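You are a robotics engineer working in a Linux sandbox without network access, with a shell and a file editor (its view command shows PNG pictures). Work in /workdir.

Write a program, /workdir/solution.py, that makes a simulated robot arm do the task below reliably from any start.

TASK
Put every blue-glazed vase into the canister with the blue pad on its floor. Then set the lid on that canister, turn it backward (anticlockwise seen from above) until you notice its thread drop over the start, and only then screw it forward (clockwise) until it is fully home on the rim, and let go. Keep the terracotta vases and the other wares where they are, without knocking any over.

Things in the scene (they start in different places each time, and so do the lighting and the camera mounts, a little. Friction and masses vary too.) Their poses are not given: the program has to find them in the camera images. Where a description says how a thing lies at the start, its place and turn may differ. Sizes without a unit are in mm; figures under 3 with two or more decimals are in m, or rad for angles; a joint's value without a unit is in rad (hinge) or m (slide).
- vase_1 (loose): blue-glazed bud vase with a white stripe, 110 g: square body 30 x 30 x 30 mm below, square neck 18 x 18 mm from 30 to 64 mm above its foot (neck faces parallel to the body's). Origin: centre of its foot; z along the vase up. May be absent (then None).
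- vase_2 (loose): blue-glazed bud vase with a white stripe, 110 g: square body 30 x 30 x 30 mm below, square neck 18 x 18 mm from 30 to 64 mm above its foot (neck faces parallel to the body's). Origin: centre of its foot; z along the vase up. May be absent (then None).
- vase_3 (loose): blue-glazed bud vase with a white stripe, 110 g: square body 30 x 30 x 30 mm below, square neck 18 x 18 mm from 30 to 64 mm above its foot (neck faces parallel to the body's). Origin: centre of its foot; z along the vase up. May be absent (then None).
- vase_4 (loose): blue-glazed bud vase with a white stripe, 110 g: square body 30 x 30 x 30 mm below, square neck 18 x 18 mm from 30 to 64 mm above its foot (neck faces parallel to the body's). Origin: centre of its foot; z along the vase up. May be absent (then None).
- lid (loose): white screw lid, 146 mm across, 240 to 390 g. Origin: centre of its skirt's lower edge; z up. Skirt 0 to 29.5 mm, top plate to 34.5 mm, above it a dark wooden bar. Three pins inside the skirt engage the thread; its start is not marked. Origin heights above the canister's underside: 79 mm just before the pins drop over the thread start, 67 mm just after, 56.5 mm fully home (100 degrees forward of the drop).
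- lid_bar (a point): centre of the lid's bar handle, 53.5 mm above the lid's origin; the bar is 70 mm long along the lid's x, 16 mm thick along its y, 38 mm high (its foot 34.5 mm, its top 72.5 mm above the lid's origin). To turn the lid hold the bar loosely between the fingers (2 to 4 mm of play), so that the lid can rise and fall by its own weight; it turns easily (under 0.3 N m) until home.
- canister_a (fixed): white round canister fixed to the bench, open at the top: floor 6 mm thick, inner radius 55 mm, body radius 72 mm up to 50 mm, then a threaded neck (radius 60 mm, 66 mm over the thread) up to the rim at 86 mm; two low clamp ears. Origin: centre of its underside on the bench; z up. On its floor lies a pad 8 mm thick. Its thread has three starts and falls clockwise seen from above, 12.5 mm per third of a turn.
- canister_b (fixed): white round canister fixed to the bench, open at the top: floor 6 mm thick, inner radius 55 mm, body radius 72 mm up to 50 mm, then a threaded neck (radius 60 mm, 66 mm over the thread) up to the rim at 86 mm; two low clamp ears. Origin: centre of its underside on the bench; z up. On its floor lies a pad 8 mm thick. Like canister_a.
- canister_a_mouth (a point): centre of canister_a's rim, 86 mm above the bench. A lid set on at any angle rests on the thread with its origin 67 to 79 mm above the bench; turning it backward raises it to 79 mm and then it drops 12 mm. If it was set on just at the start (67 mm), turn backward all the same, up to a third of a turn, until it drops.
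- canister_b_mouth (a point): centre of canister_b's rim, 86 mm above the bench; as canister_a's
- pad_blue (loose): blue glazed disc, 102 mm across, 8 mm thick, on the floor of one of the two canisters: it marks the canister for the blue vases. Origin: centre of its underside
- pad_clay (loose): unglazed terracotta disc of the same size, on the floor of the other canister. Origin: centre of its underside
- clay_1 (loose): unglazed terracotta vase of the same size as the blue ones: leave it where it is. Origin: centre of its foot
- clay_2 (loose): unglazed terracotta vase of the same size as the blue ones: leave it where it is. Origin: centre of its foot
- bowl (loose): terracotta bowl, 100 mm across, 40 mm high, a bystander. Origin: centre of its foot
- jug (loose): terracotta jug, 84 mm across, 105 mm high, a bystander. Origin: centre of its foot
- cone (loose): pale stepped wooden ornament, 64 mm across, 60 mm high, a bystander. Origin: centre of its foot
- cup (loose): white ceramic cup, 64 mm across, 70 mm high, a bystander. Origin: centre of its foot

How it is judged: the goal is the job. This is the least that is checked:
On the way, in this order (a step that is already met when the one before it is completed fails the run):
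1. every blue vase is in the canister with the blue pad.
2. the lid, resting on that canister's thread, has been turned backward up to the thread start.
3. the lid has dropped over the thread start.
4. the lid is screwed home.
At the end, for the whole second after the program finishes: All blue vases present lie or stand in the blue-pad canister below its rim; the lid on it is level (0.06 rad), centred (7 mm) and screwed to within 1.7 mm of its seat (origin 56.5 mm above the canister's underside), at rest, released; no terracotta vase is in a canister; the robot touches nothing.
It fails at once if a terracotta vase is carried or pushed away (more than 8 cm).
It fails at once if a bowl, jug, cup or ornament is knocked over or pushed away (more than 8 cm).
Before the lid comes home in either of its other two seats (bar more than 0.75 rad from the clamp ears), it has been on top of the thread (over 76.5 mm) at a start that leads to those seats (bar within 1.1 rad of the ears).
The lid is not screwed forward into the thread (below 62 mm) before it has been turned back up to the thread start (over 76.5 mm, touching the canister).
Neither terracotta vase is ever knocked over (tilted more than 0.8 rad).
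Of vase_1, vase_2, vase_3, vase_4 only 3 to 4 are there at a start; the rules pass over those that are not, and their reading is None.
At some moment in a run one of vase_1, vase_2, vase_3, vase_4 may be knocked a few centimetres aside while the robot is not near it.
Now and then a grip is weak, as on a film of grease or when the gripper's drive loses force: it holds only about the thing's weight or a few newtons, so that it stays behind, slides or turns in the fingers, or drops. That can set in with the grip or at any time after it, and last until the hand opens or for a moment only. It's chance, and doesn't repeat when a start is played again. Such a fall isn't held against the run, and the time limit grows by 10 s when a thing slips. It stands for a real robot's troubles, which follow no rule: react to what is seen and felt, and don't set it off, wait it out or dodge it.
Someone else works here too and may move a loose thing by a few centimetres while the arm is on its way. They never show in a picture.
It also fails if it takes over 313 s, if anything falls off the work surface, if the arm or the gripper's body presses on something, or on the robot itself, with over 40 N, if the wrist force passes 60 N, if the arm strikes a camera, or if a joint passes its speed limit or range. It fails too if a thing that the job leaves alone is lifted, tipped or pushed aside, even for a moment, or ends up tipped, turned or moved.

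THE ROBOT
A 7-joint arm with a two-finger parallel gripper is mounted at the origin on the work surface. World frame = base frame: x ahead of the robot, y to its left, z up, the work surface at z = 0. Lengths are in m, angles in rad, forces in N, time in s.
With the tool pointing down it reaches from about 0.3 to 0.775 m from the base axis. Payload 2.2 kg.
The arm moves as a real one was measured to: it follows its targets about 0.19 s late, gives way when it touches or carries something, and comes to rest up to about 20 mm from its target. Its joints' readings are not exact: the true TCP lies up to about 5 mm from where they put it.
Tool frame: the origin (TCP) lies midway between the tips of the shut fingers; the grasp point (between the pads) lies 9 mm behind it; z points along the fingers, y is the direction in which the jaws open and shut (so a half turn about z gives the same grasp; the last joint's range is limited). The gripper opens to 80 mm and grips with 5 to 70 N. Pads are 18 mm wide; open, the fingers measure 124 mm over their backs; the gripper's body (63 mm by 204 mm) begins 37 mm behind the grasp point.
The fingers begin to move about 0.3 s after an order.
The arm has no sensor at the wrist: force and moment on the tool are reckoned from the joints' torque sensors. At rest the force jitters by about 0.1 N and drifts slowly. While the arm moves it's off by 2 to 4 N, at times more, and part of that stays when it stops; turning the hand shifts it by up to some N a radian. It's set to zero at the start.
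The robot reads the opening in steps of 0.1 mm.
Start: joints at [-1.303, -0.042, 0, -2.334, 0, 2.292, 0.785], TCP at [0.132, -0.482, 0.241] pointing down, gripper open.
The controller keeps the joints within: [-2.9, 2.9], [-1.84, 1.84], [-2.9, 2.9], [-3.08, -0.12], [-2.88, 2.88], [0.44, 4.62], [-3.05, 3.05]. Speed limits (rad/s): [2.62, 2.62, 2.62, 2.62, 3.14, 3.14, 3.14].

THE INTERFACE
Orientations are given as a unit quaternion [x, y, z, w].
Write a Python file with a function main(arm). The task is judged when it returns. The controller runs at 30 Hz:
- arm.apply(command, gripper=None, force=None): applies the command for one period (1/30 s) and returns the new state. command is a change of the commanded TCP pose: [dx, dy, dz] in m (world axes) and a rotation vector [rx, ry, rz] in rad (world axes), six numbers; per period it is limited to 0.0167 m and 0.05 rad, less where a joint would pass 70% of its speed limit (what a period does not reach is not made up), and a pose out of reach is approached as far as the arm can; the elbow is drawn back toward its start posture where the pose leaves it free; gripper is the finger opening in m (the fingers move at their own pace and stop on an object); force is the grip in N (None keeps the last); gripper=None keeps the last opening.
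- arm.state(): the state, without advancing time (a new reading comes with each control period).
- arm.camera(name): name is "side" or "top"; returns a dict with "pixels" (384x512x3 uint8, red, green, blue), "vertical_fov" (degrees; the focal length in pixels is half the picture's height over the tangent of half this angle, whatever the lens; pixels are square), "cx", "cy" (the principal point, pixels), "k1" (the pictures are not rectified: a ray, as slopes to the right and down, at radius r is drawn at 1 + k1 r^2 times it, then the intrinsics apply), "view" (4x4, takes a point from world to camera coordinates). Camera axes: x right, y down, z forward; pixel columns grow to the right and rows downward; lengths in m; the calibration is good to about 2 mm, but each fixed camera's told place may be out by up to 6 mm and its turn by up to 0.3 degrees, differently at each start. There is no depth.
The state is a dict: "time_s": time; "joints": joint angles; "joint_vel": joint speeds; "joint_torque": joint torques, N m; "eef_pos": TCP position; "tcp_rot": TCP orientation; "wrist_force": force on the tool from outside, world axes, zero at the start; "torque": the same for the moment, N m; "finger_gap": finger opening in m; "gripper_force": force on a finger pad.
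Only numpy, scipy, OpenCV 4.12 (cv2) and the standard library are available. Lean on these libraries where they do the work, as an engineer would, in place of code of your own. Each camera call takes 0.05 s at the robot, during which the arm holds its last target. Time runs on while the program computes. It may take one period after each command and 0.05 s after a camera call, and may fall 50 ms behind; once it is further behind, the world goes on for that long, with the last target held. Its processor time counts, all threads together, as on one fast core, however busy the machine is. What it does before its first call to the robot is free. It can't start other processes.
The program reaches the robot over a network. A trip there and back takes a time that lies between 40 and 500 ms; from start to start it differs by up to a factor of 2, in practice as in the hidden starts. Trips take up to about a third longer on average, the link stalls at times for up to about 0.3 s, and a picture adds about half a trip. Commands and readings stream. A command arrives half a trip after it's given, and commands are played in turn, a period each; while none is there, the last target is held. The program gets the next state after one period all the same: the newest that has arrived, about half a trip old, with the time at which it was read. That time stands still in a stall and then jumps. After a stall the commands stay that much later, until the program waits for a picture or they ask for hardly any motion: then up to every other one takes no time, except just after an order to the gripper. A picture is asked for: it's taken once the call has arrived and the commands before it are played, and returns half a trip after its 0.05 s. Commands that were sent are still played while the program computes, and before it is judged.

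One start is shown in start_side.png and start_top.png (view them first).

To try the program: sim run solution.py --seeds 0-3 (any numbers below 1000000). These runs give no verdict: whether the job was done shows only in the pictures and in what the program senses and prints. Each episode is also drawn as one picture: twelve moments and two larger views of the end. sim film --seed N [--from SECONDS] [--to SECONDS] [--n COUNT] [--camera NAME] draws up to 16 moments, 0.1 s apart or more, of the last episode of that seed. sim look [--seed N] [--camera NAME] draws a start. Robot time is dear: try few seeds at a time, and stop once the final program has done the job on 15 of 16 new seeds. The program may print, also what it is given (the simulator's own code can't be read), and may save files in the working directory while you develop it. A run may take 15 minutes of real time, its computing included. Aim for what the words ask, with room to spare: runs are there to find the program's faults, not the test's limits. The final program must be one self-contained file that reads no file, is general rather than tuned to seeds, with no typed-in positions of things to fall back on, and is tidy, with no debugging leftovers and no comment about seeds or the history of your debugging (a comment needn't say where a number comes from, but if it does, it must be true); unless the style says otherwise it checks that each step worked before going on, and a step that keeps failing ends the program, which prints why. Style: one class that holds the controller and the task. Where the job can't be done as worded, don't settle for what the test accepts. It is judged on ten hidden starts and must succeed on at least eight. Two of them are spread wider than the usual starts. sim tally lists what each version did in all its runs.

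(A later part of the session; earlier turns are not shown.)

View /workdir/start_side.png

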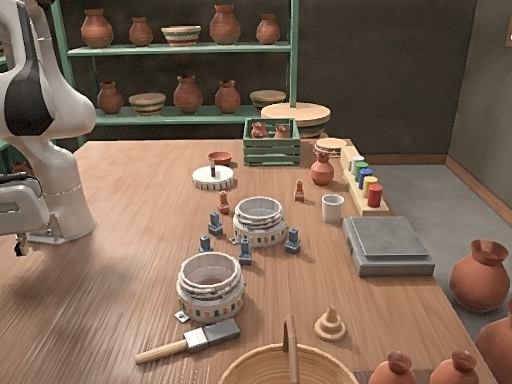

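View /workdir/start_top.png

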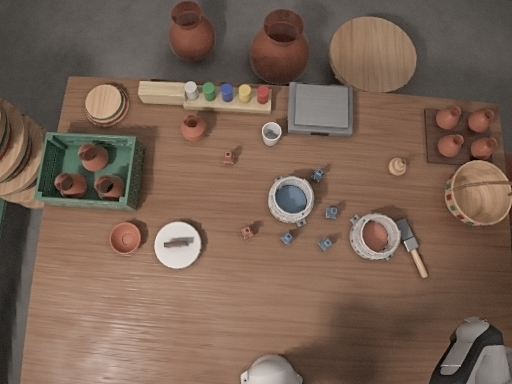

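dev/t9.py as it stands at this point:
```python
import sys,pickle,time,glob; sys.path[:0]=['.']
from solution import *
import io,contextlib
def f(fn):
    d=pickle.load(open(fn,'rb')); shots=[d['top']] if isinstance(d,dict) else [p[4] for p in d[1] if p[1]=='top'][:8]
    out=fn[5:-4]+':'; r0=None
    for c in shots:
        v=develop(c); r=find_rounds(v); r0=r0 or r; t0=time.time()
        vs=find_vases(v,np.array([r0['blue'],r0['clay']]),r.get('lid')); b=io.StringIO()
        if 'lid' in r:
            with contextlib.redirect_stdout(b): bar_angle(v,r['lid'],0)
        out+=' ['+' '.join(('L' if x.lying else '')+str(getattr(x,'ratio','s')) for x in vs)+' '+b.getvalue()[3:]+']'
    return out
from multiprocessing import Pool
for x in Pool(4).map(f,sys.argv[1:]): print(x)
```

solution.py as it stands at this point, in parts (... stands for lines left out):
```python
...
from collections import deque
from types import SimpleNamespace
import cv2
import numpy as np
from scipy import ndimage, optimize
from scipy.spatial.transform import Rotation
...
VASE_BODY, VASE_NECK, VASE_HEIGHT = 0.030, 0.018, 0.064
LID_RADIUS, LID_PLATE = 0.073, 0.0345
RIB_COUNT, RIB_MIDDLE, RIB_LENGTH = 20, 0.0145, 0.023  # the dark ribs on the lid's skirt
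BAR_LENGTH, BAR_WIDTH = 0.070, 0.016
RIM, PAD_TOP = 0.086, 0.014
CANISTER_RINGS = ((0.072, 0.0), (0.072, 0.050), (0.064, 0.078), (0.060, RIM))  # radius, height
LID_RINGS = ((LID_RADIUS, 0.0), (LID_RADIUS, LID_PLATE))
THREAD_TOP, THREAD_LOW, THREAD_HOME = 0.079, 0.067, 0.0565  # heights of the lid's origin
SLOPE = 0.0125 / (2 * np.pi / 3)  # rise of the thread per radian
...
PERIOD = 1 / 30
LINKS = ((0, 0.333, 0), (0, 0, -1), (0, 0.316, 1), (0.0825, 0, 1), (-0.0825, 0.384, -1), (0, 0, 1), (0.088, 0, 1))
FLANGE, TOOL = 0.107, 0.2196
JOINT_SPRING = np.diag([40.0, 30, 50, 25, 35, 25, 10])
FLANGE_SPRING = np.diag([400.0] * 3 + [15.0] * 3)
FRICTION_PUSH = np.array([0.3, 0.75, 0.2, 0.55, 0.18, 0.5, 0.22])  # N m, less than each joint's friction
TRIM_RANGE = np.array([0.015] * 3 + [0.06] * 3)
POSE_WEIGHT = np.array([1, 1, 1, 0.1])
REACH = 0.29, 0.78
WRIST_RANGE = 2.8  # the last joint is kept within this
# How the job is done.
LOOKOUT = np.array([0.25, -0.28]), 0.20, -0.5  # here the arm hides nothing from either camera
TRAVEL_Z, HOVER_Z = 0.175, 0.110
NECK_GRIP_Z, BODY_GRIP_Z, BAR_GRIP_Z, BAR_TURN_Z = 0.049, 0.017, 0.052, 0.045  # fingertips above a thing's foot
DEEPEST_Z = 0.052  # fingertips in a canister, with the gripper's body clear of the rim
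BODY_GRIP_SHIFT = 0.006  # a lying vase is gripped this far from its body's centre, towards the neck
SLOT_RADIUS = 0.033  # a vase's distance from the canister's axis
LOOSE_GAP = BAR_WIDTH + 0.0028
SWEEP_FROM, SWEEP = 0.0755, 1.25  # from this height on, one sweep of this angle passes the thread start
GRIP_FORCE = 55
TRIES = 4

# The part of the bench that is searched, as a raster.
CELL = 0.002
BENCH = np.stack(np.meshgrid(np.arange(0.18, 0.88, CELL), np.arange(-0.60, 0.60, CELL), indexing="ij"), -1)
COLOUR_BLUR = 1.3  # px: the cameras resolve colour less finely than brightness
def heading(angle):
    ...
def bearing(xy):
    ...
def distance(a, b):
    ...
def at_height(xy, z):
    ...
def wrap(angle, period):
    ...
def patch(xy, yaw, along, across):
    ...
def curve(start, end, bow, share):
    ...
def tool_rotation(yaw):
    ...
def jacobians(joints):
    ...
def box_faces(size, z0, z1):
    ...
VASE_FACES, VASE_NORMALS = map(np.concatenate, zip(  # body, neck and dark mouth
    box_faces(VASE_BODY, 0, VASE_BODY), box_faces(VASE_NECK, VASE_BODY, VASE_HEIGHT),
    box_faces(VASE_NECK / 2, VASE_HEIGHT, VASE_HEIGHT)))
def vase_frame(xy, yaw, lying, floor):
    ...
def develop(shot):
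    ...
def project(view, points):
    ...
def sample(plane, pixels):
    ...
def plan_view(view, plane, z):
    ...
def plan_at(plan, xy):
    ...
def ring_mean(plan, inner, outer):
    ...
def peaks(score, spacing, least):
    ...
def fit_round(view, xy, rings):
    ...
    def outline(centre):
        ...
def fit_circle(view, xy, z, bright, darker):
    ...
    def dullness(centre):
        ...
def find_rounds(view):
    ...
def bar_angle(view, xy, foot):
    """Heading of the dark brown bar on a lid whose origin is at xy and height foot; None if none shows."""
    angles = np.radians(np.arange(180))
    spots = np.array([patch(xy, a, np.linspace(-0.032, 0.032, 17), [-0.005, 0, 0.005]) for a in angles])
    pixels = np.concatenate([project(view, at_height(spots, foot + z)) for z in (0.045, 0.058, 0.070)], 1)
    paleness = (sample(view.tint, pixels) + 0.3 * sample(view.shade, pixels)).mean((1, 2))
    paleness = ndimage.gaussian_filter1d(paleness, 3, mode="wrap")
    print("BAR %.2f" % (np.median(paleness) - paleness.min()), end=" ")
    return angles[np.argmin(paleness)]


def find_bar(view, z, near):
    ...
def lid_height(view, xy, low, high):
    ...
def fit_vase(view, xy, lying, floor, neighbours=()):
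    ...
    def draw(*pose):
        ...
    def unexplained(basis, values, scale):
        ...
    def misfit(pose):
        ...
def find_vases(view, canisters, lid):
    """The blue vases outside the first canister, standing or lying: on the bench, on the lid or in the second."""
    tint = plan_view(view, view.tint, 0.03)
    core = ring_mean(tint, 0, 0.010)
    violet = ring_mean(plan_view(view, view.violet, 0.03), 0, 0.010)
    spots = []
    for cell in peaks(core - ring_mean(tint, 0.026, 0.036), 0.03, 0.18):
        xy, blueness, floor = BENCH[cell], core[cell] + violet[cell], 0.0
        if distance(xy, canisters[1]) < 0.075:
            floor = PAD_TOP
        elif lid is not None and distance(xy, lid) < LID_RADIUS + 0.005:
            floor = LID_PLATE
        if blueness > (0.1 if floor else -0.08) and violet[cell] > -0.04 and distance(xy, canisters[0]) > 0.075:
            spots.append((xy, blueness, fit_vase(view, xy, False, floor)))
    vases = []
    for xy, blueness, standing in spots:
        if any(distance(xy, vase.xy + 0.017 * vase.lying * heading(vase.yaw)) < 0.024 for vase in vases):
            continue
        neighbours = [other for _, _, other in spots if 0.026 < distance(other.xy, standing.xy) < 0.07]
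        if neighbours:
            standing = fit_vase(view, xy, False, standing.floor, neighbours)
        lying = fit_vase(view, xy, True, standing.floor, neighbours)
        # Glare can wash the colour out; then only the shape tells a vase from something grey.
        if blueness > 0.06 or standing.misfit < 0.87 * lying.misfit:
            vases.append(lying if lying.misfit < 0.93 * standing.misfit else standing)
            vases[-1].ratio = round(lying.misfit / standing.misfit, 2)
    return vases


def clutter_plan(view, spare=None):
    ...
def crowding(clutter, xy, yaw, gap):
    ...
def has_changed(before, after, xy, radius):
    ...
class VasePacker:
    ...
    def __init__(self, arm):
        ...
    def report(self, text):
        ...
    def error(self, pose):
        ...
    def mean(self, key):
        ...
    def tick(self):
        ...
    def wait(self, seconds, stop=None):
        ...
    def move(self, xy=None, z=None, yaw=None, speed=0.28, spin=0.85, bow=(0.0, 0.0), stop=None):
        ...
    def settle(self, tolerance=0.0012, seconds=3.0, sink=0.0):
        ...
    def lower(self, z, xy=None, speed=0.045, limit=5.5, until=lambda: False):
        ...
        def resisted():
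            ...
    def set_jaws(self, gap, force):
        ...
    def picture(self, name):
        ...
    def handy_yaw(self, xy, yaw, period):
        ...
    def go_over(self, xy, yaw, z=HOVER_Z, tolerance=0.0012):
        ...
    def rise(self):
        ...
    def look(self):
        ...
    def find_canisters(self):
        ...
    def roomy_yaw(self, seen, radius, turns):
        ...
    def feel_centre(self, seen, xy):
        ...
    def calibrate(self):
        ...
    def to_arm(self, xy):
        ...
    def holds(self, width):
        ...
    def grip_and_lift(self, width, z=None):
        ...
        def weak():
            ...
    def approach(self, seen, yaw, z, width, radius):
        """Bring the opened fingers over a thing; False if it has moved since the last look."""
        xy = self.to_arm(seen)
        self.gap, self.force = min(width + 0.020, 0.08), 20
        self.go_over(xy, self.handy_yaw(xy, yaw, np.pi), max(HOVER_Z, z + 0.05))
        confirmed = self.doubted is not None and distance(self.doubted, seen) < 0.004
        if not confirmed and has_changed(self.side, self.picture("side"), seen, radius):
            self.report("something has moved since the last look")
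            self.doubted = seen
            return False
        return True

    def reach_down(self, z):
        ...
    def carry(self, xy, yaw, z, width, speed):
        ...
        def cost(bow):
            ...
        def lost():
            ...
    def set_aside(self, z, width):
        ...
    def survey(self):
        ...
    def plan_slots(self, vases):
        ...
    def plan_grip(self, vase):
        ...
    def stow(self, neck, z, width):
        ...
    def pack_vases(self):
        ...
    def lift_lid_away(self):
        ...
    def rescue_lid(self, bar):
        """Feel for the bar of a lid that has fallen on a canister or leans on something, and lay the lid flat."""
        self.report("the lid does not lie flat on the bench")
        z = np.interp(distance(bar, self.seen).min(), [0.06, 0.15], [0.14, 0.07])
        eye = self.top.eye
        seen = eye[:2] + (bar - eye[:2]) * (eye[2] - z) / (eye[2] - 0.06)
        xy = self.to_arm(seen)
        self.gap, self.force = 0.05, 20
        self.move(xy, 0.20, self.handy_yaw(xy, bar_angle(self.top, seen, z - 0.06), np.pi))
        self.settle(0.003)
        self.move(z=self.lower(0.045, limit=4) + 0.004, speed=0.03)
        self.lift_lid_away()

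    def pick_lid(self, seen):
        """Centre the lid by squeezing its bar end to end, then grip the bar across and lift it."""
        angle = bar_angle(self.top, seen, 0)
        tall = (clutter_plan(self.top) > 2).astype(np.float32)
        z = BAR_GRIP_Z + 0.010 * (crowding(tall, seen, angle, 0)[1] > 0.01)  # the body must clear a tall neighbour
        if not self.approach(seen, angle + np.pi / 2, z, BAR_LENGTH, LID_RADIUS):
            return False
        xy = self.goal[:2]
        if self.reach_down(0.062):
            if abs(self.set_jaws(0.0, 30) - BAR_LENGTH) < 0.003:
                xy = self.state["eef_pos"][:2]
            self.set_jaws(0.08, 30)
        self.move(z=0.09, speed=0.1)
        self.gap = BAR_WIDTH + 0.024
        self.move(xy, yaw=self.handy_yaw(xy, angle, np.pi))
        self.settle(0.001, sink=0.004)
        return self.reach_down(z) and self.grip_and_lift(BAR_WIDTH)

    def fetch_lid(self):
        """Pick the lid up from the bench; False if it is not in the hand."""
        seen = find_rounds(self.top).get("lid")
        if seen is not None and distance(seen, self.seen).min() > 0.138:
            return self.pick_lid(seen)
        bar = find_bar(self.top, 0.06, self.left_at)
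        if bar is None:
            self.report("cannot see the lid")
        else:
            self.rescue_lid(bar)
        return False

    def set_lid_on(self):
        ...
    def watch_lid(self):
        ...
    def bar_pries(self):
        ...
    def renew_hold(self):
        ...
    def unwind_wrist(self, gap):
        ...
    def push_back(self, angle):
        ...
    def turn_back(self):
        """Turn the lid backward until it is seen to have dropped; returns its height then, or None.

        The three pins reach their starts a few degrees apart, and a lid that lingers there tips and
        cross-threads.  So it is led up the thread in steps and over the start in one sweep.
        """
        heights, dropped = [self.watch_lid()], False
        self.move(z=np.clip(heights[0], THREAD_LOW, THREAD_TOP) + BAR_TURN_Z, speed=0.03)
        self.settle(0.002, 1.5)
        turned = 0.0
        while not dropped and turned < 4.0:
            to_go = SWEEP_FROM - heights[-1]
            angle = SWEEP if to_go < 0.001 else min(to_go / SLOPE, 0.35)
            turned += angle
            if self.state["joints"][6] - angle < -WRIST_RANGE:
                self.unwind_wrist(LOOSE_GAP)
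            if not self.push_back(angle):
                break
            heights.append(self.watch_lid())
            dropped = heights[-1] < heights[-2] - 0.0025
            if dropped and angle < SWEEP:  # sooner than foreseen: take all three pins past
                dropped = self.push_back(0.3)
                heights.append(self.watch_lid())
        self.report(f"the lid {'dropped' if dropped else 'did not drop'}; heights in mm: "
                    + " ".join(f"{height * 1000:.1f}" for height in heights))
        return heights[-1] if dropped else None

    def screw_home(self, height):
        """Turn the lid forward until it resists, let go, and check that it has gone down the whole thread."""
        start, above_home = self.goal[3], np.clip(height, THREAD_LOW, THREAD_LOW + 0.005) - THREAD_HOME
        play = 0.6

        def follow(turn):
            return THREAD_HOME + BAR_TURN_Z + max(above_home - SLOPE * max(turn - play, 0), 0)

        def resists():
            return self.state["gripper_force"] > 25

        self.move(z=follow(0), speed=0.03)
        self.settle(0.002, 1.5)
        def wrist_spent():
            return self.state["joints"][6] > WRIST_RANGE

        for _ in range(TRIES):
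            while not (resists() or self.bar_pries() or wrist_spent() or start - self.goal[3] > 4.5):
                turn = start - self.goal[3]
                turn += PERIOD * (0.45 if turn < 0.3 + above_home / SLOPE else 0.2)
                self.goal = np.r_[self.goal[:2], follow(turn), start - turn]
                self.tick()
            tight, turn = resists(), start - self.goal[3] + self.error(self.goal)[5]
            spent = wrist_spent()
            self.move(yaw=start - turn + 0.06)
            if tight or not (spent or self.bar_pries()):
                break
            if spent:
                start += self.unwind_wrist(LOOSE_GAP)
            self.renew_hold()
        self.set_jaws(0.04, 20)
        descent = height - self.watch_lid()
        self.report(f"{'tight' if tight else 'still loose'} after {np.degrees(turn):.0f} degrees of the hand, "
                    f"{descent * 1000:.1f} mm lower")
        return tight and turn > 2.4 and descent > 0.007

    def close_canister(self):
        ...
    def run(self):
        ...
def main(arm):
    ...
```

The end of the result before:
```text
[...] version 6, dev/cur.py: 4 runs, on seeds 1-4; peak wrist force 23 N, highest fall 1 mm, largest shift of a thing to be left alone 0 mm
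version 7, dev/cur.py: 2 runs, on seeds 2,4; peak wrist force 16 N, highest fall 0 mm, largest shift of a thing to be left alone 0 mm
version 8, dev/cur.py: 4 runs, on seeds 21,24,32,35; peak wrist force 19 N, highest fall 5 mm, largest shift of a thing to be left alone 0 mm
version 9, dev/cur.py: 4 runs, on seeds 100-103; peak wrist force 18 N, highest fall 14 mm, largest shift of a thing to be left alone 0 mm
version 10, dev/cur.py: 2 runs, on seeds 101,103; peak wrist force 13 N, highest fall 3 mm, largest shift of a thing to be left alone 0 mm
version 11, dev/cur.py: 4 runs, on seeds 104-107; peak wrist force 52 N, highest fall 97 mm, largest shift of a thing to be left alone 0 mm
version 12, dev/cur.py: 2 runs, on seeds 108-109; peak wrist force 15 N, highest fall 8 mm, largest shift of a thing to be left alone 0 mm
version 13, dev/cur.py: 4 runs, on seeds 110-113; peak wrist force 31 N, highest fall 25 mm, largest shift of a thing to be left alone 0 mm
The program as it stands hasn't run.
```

```bash
cd /workdir && cp solution.py dev/before_final.py && python3 - <<'E'
s=open('solution.py').read()
def rep(a,b):
    global s
    assert s.count(a)==1,a
    s=s.replace(a,b)
rep('''    print("BAR %.2f" % (np.median(paleness) - paleness.min()), end=" ")
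    return angles[np.argmin(paleness)]
''','''    return angles[np.argmin(paleness)] if np.median(paleness) - paleness.min() > 0.04 else None
''')
rep('''        if blueness > (0.1 if floor else -0.08) and violet[cell] > -0.04 and distance(xy, canisters[0]) > 0.075:
            spots.append((xy, blueness, fit_vase(view, xy, False, floor)))
    vases = []
    for xy, blueness, standing in spots:
''','''        if blueness > (0.1 if floor else -0.08) and violet[cell] > -0.04 and distance(xy, canisters[0]) > 0.075:
            standing = fit_vase(view, xy, False, floor)
            # Glare can wash the colour out; then only the shape tells a vase from something grey.
            if blueness > 0.06 or standing.misfit < 0.87 * fit_vase(view, xy, True, floor).misfit:
                spots.append((xy, standing))
    vases = []
    for xy, standing in spots:
''')
rep("for _, _, other in spots","for _, other in spots")
rep('''        # Glare can wash the colour out; then only the shape tells a vase from something grey.
        if blueness > 0.06 or standing.misfit < 0.87 * lying.misfit:
            vases.append(lying if lying.misfit < 0.93 * standing.misfit else standing)
            vases[-1].ratio = round(lying.misfit / standing.misfit, 2)
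''','''        vases.append(lying if lying.misfit < 0.85 * standing.misfit else standing)
        vases[-1].ratio = round(lying.misfit / standing.misfit, 2)
''')
rep('''        xy = self.to_arm(seen)
        self.gap, self.force = 0.05, 20
        self.move(xy, 0.20, self.handy_yaw(xy, bar_angle(self.top, seen, z - 0.06), np.pi))
''','''        xy, angle = self.to_arm(seen), bar_angle(self.top, seen, z - 0.06)
        if angle is None:
            self.report("cannot make out the lid's bar")
            return
        self.gap, self.force = 0.05, 20
        self.move(xy, 0.20, self.handy_yaw(xy, angle, np.pi))
''')
rep('''    def pick_lid(self, seen):
        """Centre the lid by squeezing its bar end to end, then grip the bar across and lift it."""
        angle = bar_angle(self.top, seen, 0)
''','''    def pick_lid(self, seen, angle):
        """Centre the lid by squeezing its bar end to end, then grip the bar across and lift it."""
''')
rep('''        if seen is not None and distance(seen, self.seen).min() > 0.138:
            return self.pick_lid(seen)
''','''        angle = None if seen is None else bar_angle(self.top, seen, 0)
        if angle is not None and distance(seen, self.seen).min() > 0.138:
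            return self.pick_lid(seen, angle)
''')
rep('''self.report("cannot see the lid")''','''self.report("cannot see the lid" if seen is None else "the lid shows no bar: it may lie upside down")''')
rep('''            angle = SWEEP if to_go < 0.001 else min(to_go / SLOPE, 0.35)
            turned += angle
''','''            sweep = to_go < 0.001
            angle = (SWEEP if sweep else min(to_go / SLOPE, 0.35)) + (0 if turned else PLAY)
            turned += angle
''')
rep("if dropped and angle < SWEEP:","if dropped and not sweep:")
rep('''LOOSE_GAP = BAR_WIDTH + 0.0028
''','''LOOSE_GAP = BAR_WIDTH + 0.0028
PLAY = 0.25  # the hand turns this far before the loosely held bar follows
''')
rep("descent > 0.007","descent > 0.0055")
rep('''        self.move(z=follow(0), speed=0.03)
        self.settle(0.002, 1.5)
        def wrist_spent():
            return self.state["joints"][6] > WRIST_RANGE

''','''        def wrist_spent():
            return self.state["joints"][6] > WRIST_RANGE

        self.move(z=follow(0), speed=0.03)
        self.settle(0.002, 1.5)
''')
open('solution.py','w').write(s)
E
sed -i "s/with contextlib.redirect_stdout(b): bar_angle(v,r\['lid'\],0)/b.write('   ok' if bar_angle(v,r['lid'],0) is not None else '   NOBAR')/" dev/t9.py
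OMP_NUM_THREADS=1 python3 dev/t9.py $(for i in $(seq 0 47); do echo data/cap_$i.pkl; done) | paste - - -;  OMP_NUM_THREADS=1 python3 dev/t9.py data/[a-cefg]_*.pkl
```

```text
cap_0: [1.49 1.83 1.64 1.63 ok]	cap_1: [1.82 2.02 1.99 1.96 ok]	cap_2: [1.82 1.64 1.63 1.45 ok]
cap_3: [1.75 1.58 1.71 1.21 ok]	cap_4: [1.98 2.17 1.74 ok]	cap_5: [1.96 1.75 1.69 1.59 ok]
cap_6: [1.83 2.43 2.12 ok]	cap_7: [1.41 1.43 1.49 1.18 ok]	cap_8: [1.75 1.67 1.98 ok]
cap_9: [1.96 1.61 1.3 1.8 ok]	cap_10: [1.19 1.92 1.87 1.66 ok]	cap_11: [1.61 1.78 1.72 ok]
cap_12: [1.5 1.6 1.23 1.25 ok]	cap_13: [2.13 1.25 1.54 ok]	cap_14: [1.5 1.63 1.37 1.45 ok]
cap_15: [1.64 1.46 1.43 1.27 ok]	cap_16: [1.27 1.22 2.07 ok]	cap_17: [1.43 1.81 1.94 ok]
cap_18: [1.83 1.82 1.86 ok]	cap_19: [1.39 1.62 2.01 ok]	cap_20: [1.83 1.38 2.03 ok]
cap_21: [1.94 1.6 1.47 1.38 ok]	cap_22: [1.74 1.71 1.64 1.41 ok]	cap_23: [1.66 1.49 1.28 ok]
cap_24: [1.84 1.5 1.26 ok]	cap_25: [1.38 1.52 1.14 ok]	cap_26: [1.68 1.73 2.12 2.01 ok]
cap_27: [1.45 1.37 1.53 ok]	cap_28: [1.25 1.4 1.23 ok]	cap_29: [1.49 1.4 1.58 ok]
cap_30: [1.36 1.33 1.54 1.31 ok]	cap_31: [1.8 1.92 2.37 ok]	cap_32: [1.93 1.64 1.53 1.31 ok]
cap_33: [1.96 1.71 1.61 1.92 ok]	cap_34: [1.51 1.09 1.4 1.34 ok]	cap_35: [1.72 2.2 2.11 ok]
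cap_36: [1.33 1.35 1.35 ok]	cap_37: [1.27 1.66 1.97 ok]	cap_38: [1.45 1.36 1.55 ok]
cap_39: [1.65 1.61 1.36 1.34 ok]	cap_40: [1.31 1.86 1.6 ok]	cap_41: [1.6 1.34 1.55 ok]
cap_42: [1.34 1.47 1.14 1.29 ok]	cap_43: [1.62 1.63 2.1 ok]	cap_44: [1.67 1.93 1.53 ok]
cap_45: [1.78 1.66 1.82 ok]	cap_46: [1.84 1.87 1.33 ok]	cap_47: [1.42 1.28 1.48 1.35 ok]
a_1: [1.82 2.02 1.99 1.96 ok] [1.83 2.05 1.98 1.95 ok] [1.82 2.05 1.88 1.97 ok] [1.81 1.88 2.08 ok] [1.82 2.04 ok] [1.8 ok] [1.83 ok] [ ok]
a_2: [1.82 1.64 1.63 1.45 ok] [1.78 1.54 1.53 1.45 ok] [1.77 1.47 1.52 ok] [1.79 1.53 ok] [1.82 ok] [ ok] [ ok]
a_3: [1.75 1.58 1.71 1.21 ok] [1.05 1.76 1.7 1.22 ok] [1.76 1.74 1.21 ok] [1.72 1.22 ok] [1.22 ok] [ ok] [ ok]
a_4: [1.98 2.17 1.74 ok] [1.94 2.38 1.73 ok] [2.34 1.67 ok] [1.7 ok] [ ok] [ ok]
b_21: [1.94 1.6 1.47 1.38 ok] [1.89 1.59 1.47 1.38 ok] [1.87 1.57 1.46 ok] [1.57 1.46 ok] [1.46 ok] [ ok]
b_24: [1.84 1.5 1.26 ok] [1.87 1.57 0.94 ok] [1.55 0.95 ok] [0.95 ok] [ ok] [ ok]
b_32: [1.93 1.64 1.53 1.31 ok] [1.7 1.65 1.48 1.31 ok] [1.62 1.49 1.31 ok] [1.74 1.31 ok] [1.29 ok] [ ok]
b_35: [1.72 2.2 2.11 ok] [1.06 2.5 2.29 ok] [1.03 2.24 ok] [1.03 ok] [ ok]
c_100: [1.79 1.53 1.98 1.76 ok] [1.38 1.5 1.71 1.93 ok] [1.38 1.51 1.93 ok] [1.39 1.5 ok] [1.39 ok] [ ok]
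c_101: [1.18 1.76 1.61 1.36 ok] [1.18 2.18 2.02 1.35 ok] [1.18 1.91 1.35 ok] [1.17 1.36 ok] [1.36 ok] [ ok]
c_102: [1.8 1.14 1.51 1.46 ok] [1.91 0.92 1.51 1.46 ok] [0.92 1.51 1.47 ok] [0.92 1.46 ok] [0.92 1.46 ok] [0.92 ok] [ ok] [ ok]
c_103: [1.68 1.75 1.35 ok] [1.57 1.72 1.25 ok] [1.57 1.25 ok] [1.64 ok] [ ok]
e_105: [1.75 1.8 1.52 1.66 ok] [1.57 1.58 1.53 1.62 ok] [1.61 1.77 1.55 ok] [1.54 1.51 L0.68 ok] [1.52 L0.67 ok] [L0.67 ok] [L0.62 ok] [ ok]
e_106: [1.45 1.68 1.63 ok] [1.45 1.67 1.62 ok] [1.6 1.61 ok] [1.64 ok] [ ok]
e_107: [2.15 1.51 1.74 ok] [2.29 1.51 1.78 ok] [2.19 1.4 ok] [2.11 ok] [ ok]
f_108: [1.74 1.55 1.43 ok] [1.72 1.42 1.6 ok] [1.51 1.67 ok] [1.55 ok] [ ok]
f_109: [1.96 1.34 1.81 ok] [2.04 1.36 1.82 ok] [2.21 1.36 ok] [2.07 ok] [ ok]
g_110: [1.24 1.54 1.48 ok] [1.24 1.56 1.48 ok] [1.24 1.46 1.41 ok] [1.23 1.45 1.41 ok]
g_111: [1.95 1.6 1.44 ok] [1.46 1.86 1.45 ok] [1.48 1.84 1.48 NOBAR] [1.33 1.84 1.44 ok]
g_112: [1.5 1.51 1.46 1.36 ok] [1.48 1.52 1.45 1.39 ok] [1.11 1.53 1.36 0.89 NOBAR] [1.13 1.51 1.35 NOBAR] [1.11 1.52 1.37 NOBAR] [1.08 1.51 1.39 L0.72 NOBAR] [1.08 1.51 1.37 L0.72 NOBAR] [1.39 1.54 1.37 0.92 1.0 NOBAR]
g_113: [2.69 2.51 1.38 1.82 ok] [2.46 2.29 1.22 1.9 ok] [2.44 2.32 1.83 1.28 NOBAR] [2.39 2.26 1.91 1.32 NOBAR] [2.36 2.19 1.97 1.31 NOBAR] [2.39 2.2 1.92 1.31 NOBAR] [2.38 2.28 1.78 1.28 NOBAR] [2.4 2.29 1.8 1.28 NOBAR]
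```

```bash
cd /workdir && sed -i '/vases\[-1\].ratio/d' solution.py && cat > /tmp/r.py <<'E'
import sys,pickle; sys.path[:0]=['.']
from solution import *
for n in (110,111,112,113):
    d=pickle.load(open(f'data/g_{n}.pkl','rb')); shots=[p[4] for p in d[1] if p[1]=='top']
    r0=find_rounds(develop(shots[0])); S=np.array([r0['blue'],r0['clay']])
    for c in shots[2:5]:
        v=develop(c); r=find_rounds(v); bar=find_bar(v,0.06,S[0])
        if bar is None: print(n,'lid' in r,None); continue
        z = np.interp(distance(bar, S).min(), [0.06, 0.15], [0.14, 0.07]); eye=v.eye
        seen = eye[:2] + (bar - eye[:2]) * (eye[2] - z) / (eye[2] - 0.06)
        print(n,'lid' in r,bar,z,bar_angle(v,seen,z-0.06))
E
python3 /tmp/r.py; python3 -m pyflakes solution.py 2>&1 | head; for c in $(grep -oE '\b[A-Z][A-Z_]{2,}\b' solution.py | sort -u); do n=$(grep -ow $c solution.py | wc -l); [ $n -lt 2 ] && echo once $c; done; awk 'length>120' solution.py
```

```text
110 True [0.628 0.136] 0.14 0.3141592653589793
110 True None
111 True [0.388 0.06 ] 0.09866832043872448 0.3141592653589793
111 True None
112 True None
112 True None
112 True None
113 True None
113 True None
113 True None
once BORDER_REPLICATE
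once INTER_LINEAR
once TCP
once ZYX
        cover = np.bincount(pixel * faces + labels.ravel(), minlength=size * size * faces).reshape(-1, faces) / fine ** 2
        self.report(f"canisters felt {np.round((self.felt - self.seen) * 1000, 1).tolist()} mm from where they are seen")
```

```bash
cd /workdir && python3 - <<'E'
s=open('solution.py').read()
def rep(a,b):
    global s
    assert s.count(a)==1,a
    s=s.replace(a,b)
rep('''        cover = np.bincount(pixel * faces + labels.ravel(), minlength=size * size * faces).reshape(-1, faces) / fine ** 2
''','''        counts = np.bincount(pixel * faces + labels.ravel(), minlength=size * size * faces)
        cover = counts.reshape(-1, faces) / fine ** 2
''')
rep('''mm from where they are seen")''','''mm from where seen")''')
open('solution.py','w').write(s)
E
sim run solution.py --seeds 200-203
```

```text
seed 200: ran (164.37 s, 3.77 s of it while the program computed)
  peaks (forces smoothed over 0.04 s; joint_speed as a share of its limit): {'wrist_N': 13.4, 'joint_speed': 0.45}
  printed:
      37.9 s  canisters felt [[4.5, 4.8], [6.0, 2.8]] mm from where seen
      42.1 s  3 blue vases
      62.3 s  a vase is in the canister
      71.6 s  something has moved since the last look
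      93.5 s  a vase is in the canister
     116.9 s  a vase is in the canister
     119.8 s  no blue vase is left outside
     143.9 s  the lid rests 75 mm high
     148.6 s  the lid dropped; heights in mm: 75.2 70.2
     162.1 s  tight after 192 degrees of the hand, 13.5 mm lower
     163.0 s  done: the lid is home
seed 201: ran (156.08 s, 3.08 s of it while the program computed)
  peaks (forces smoothed over 0.04 s; joint_speed as a share of its limit): {'wrist_N': 9.39, 'joint_speed': 0.42}; upsets: ['vase_2 knocked at 10.8 s']
  printed:
      31.1 s  canisters felt [[0.8, -4.8], [1.2, -3.6]] mm from where seen
      34.1 s  3 blue vases
      52.6 s  a vase is in the canister
      76.7 s  a vase is in the canister
      99.4 s  a vase is in the canister
     102.6 s  no blue vase is left outside
     130.6 s  the lid rests 77 mm high
     136.7 s  the lid rests 72 mm high
     143.1 s  the lid dropped; heights in mm: 73.8 74.8 71.3
     153.8 s  tight after 166 degrees of the hand, 12.3 mm lower
     154.7 s  done: the lid is home
seed 202: ran (164.65 s, 2.97 s of it while the program computed)
  peaks (forces smoothed over 0.04 s; joint_speed as a share of its limit): {'wrist_N': 13.42, 'joint_speed': 0.46}; upsets: ['vase_2 knocked at 34.7 s']
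  printed:
      35.0 s  canisters felt [[-2.3, -1.1], [-0.1, -1.3]] mm from where seen
      41.2 s  3 blue vases
      62.7 s  a vase is in the canister
      87.5 s  a vase is in the canister
     110.3 s  a vase is in the canister
     113.8 s  no blue vase is left outside
     143.6 s  the lid rests 73 mm high
     150.5 s  the lid dropped; heights in mm: 73.4 77.9 73.5
     162.3 s  tight after 185 degrees of the hand, 14.3 mm lower
     163.3 s  done: the lid is home
seed 203: ran (191.32 s, 4.04 s of it while the program computed)
  peaks (forces smoothed over 0.04 s; joint_speed as a share of its limit): {'wrist_N': 11.98, 'joint_speed': 0.43}; upsets: ['vase_4 knocked at 23.4 s', 'vase_1 was moved 23 mm at 27.5 s']
  printed:
      39.6 s  canisters felt [[2.7, -8.6], [3.8, -8.3]] mm from where seen
      44.8 s  4 blue vases
      63.9 s  a vase is in the canister
      77.3 s  poor grip: 18.0 mm, 3 N
      93.2 s  a vase is in the canister
     119.0 s  a vase is in the canister
     143.4 s  a vase is in the canister
     147.1 s  no blue vase is left outside
     172.3 s  the lid rests 74 mm high
     177.2 s  the lid dropped; heights in mm: 75.1 71.3
     189.1 s  tight after 187 degrees of the hand, 15.1 mm lower
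     190.0 s  done: the lid is home
seed 200 drawn, picture: /workdir/pics/film_83_200.png
seed 201 drawn, picture: /workdir/pics/film_83_201.png
seed 202 drawn, picture: /workdir/pics/film_83_202.png
seed 203 drawn, picture: /workdir/pics/film_83_203.png
4 run
```

View /workdir/pics/film_83_200.png

View /workdir/pics/film_83_201.png

View /workdir/pics/film_83_202.png

View /workdir/pics/film_83_203.png

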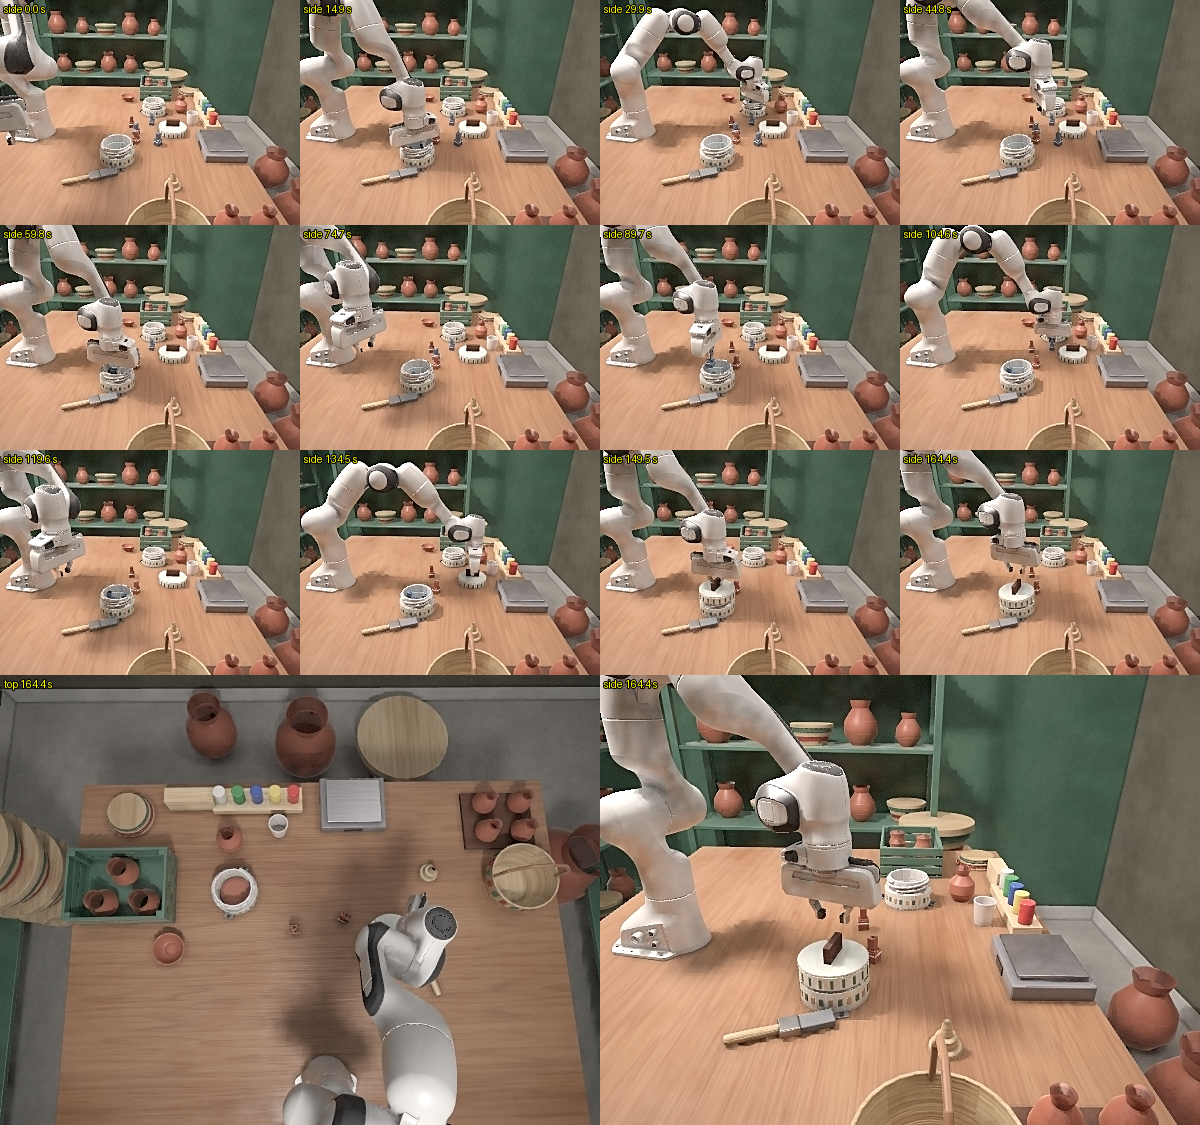

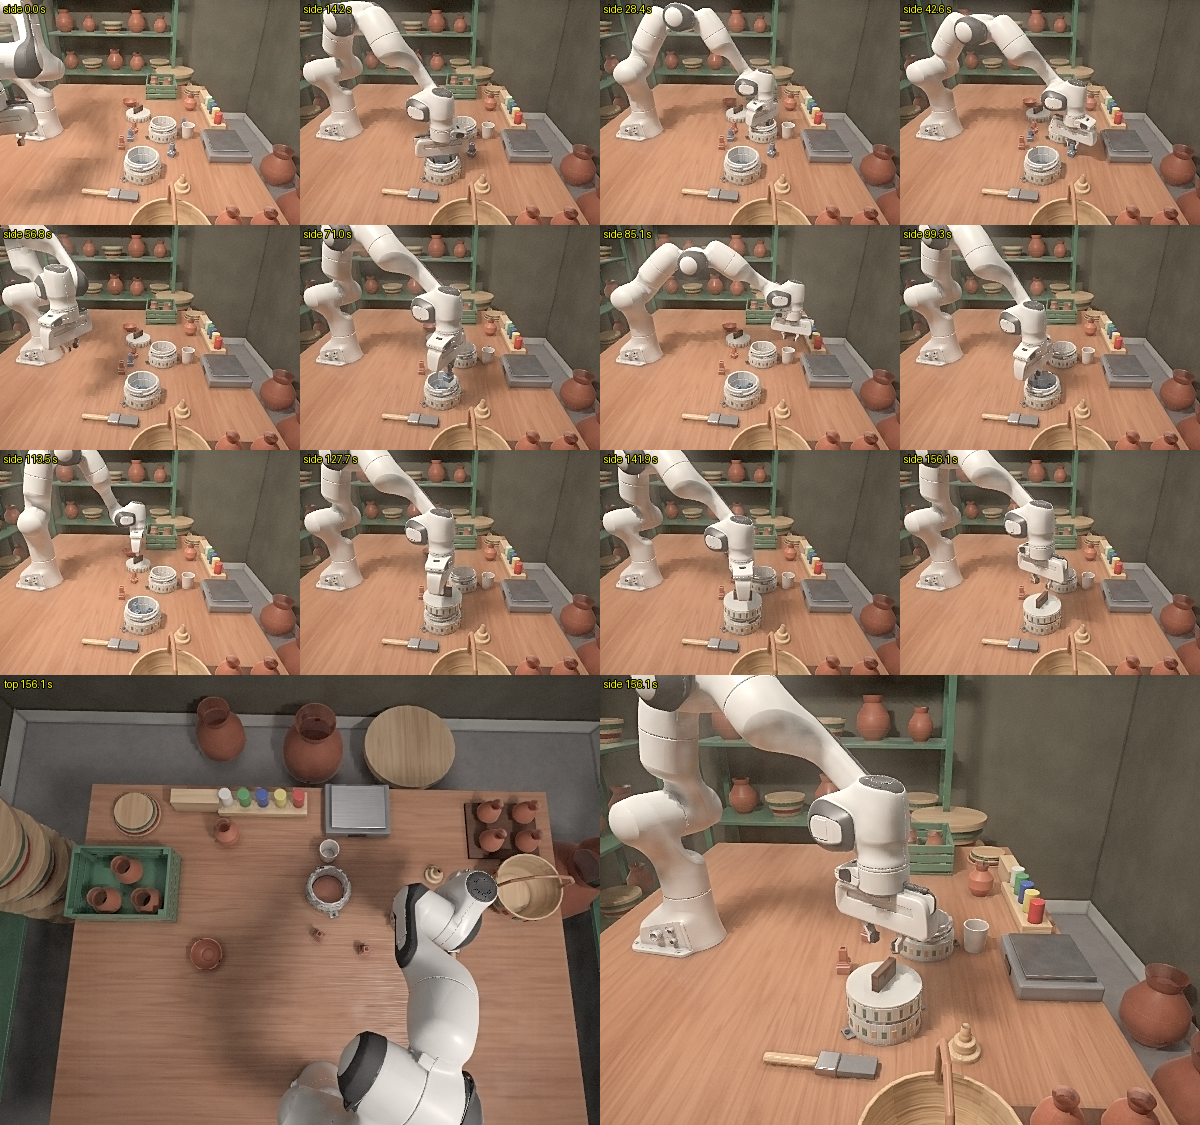

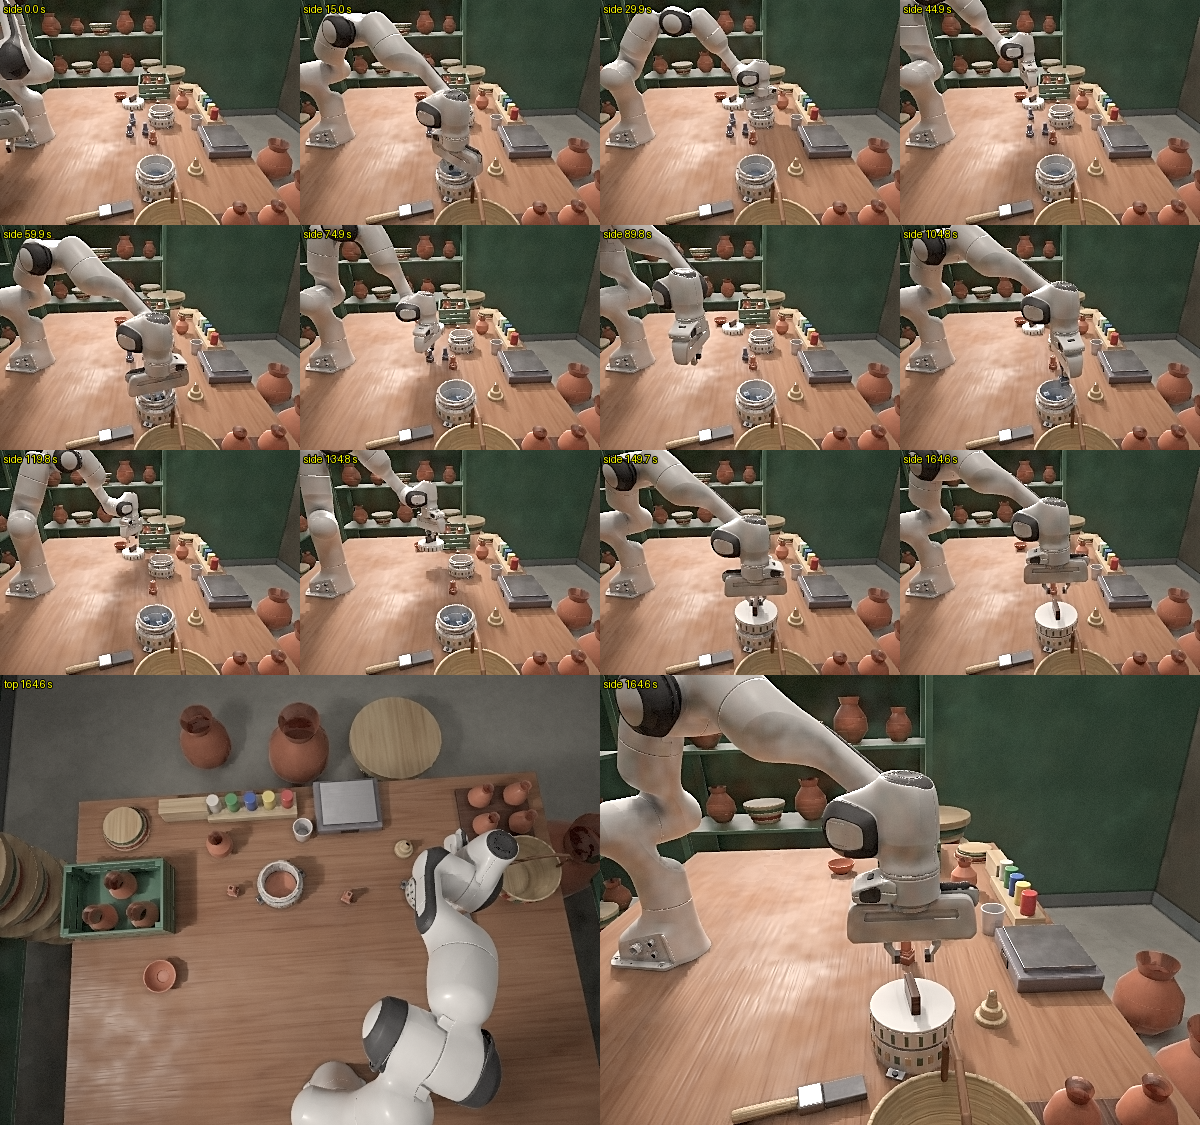

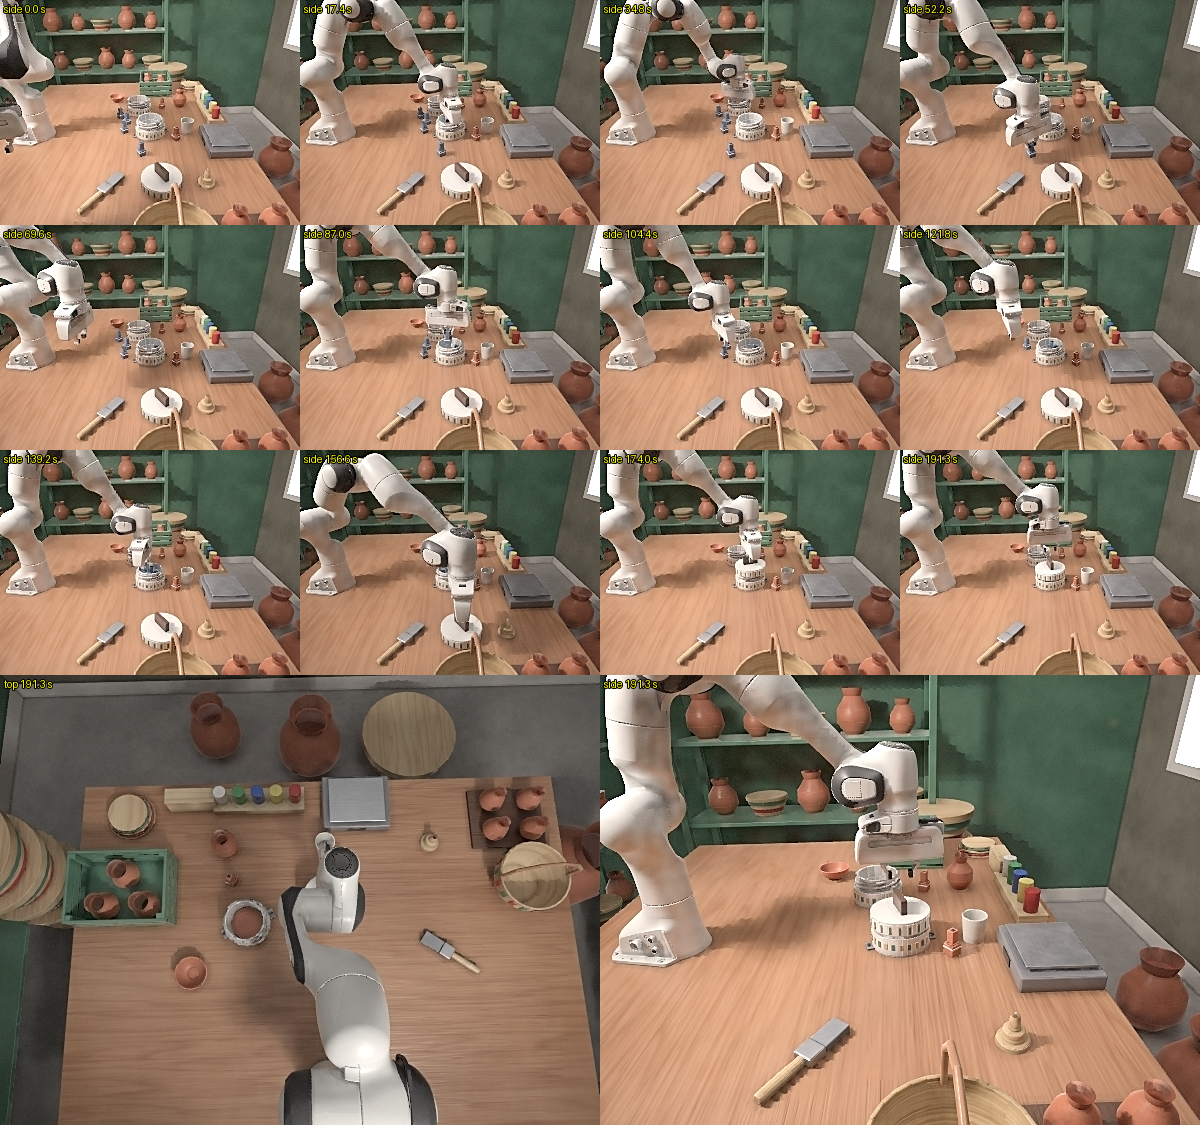

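```bash
cd /workdir && python3 - <<'E'
s=open('solution.py').read()
a='''            angle = (SWEEP if sweep else min(to_go / SLOPE, 0.35)) + (0 if turned else PLAY)
'''
b='''            angle = SWEEP + PLAY * (turned == 0) if sweep else min(to_go / SLOPE, 0.35)
'''
assert a in s
s=s.replace(a,b)
a='''        play = 0.6

        def follow(turn):
            return THREAD_HOME + BAR_TURN_Z + max(above_home - SLOPE * max(turn - play, 0), 0)
'''
b='''        reversal = 0.6  # the hand's turn before the lid follows it the other way

        def follow(turn):
            return THREAD_HOME + BAR_TURN_Z + max(above_home - SLOPE * max(turn - reversal, 0), 0)
'''
assert a in s
s=s.replace(a,b)
s=s.replace("PLAY = 0.25  # the hand turns this far before the loosely held bar follows","PLAY = 0.25  # the hand turns about this far before the loosely held bar first follows")
open('solution.py','w').write(s)
E
sim run solution.py --seeds 300-303
```

```text
seed 300: ran (178.63 s, 3.49 s of it while the program computed)
  peaks (forces smoothed over 0.04 s; joint_speed as a share of its limit): {'wrist_N': 8.91, 'joint_speed': 0.41}; upsets: ['vase_1 was moved 15 mm at 2.8 s']
  printed:
      31.6 s  canisters felt [[2.3, -1.5], [3.1, -0.8]] mm from where seen
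      35.0 s  4 blue vases
      57.2 s  a vase is in the canister
      80.6 s  a vase is in the canister
      91.0 s  poor grip: 17.9 mm, 19 N
     103.7 s  a vase is in the canister
     126.3 s  a vase is in the canister
     130.7 s  no blue vase is left outside
     156.2 s  the lid rests 72 mm high
     163.6 s  the lid dropped; heights in mm: 72.0 74.0 75.2 69.8
     176.3 s  tight after 183 degrees of the hand, 13.1 mm lower
     177.2 s  done: the lid is home
seed 301: ran (6.12 s, 0.36 s of it while the program computed)
  peaks (forces smoothed over 0.04 s; joint_speed as a share of its limit): {'wrist_N': 0.85, 'joint_speed': 0.17}
  printed:
       4.8 s  stopped: cannot see both canisters
seed 302: ran (192.87 s, 3.56 s of it while the program computed)
  peaks (forces smoothed over 0.04 s; joint_speed as a share of its limit): {'wrist_N': 17.9, 'joint_speed': 0.43}; upsets: ['vase_1 was moved 35 mm at 24.6 s']
  printed:
      38.9 s  canisters felt [[-3.6, 3.2], [-6.0, 0.0]] mm from where seen
      44.4 s  4 blue vases
      65.1 s  a vase is in the canister
      89.3 s  a vase is in the canister
     112.6 s  a vase is in the canister
     135.8 s  a vase is in the canister
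     140.8 s  no blue vase is left outside
     163.9 s  the lid rests 77 mm high
     169.8 s  the lid rests 72 mm high
     177.9 s  the lid dropped; heights in mm: 72.6 73.0 75.9 70.3
     190.6 s  tight after 188 degrees of the hand, 14.8 mm lower
     191.5 s  done: the lid is home
seed 303: ran (180.32 s, 4.02 s of it while the program computed)
  peaks (forces smoothed over 0.04 s; joint_speed as a share of its limit): {'wrist_N': 13.65, 'joint_speed': 0.42}; upsets: ['vase_4 knocked at 55.2 s']
  printed:
      31.1 s  canisters felt [[-2.2, -0.1], [-1.6, -1.5]] mm from where seen
      36.9 s  4 blue vases
      56.8 s  a vase is in the canister
      79.5 s  a vase is in the canister
     101.1 s  a vase is in the canister
     122.1 s  a vase is in the canister
     125.8 s  no blue vase is left outside
     150.0 s  the lid rests 78 mm high
     156.6 s  the lid rests 72 mm high
     164.7 s  the lid dropped; heights in mm: 71.8 73.2 76.0 70.6
     178.0 s  tight after 195 degrees of the hand, 14.5 mm lower
     178.9 s  done: the lid is home
seed 300 drawn, picture: /workdir/pics/film_87_300.png
seed 301 drawn, picture: /workdir/pics/film_87_301.png
seed 302 drawn, picture: /workdir/pics/film_87_302.png
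seed 303 drawn, picture: /workdir/pics/film_87_303.png
4 run
```

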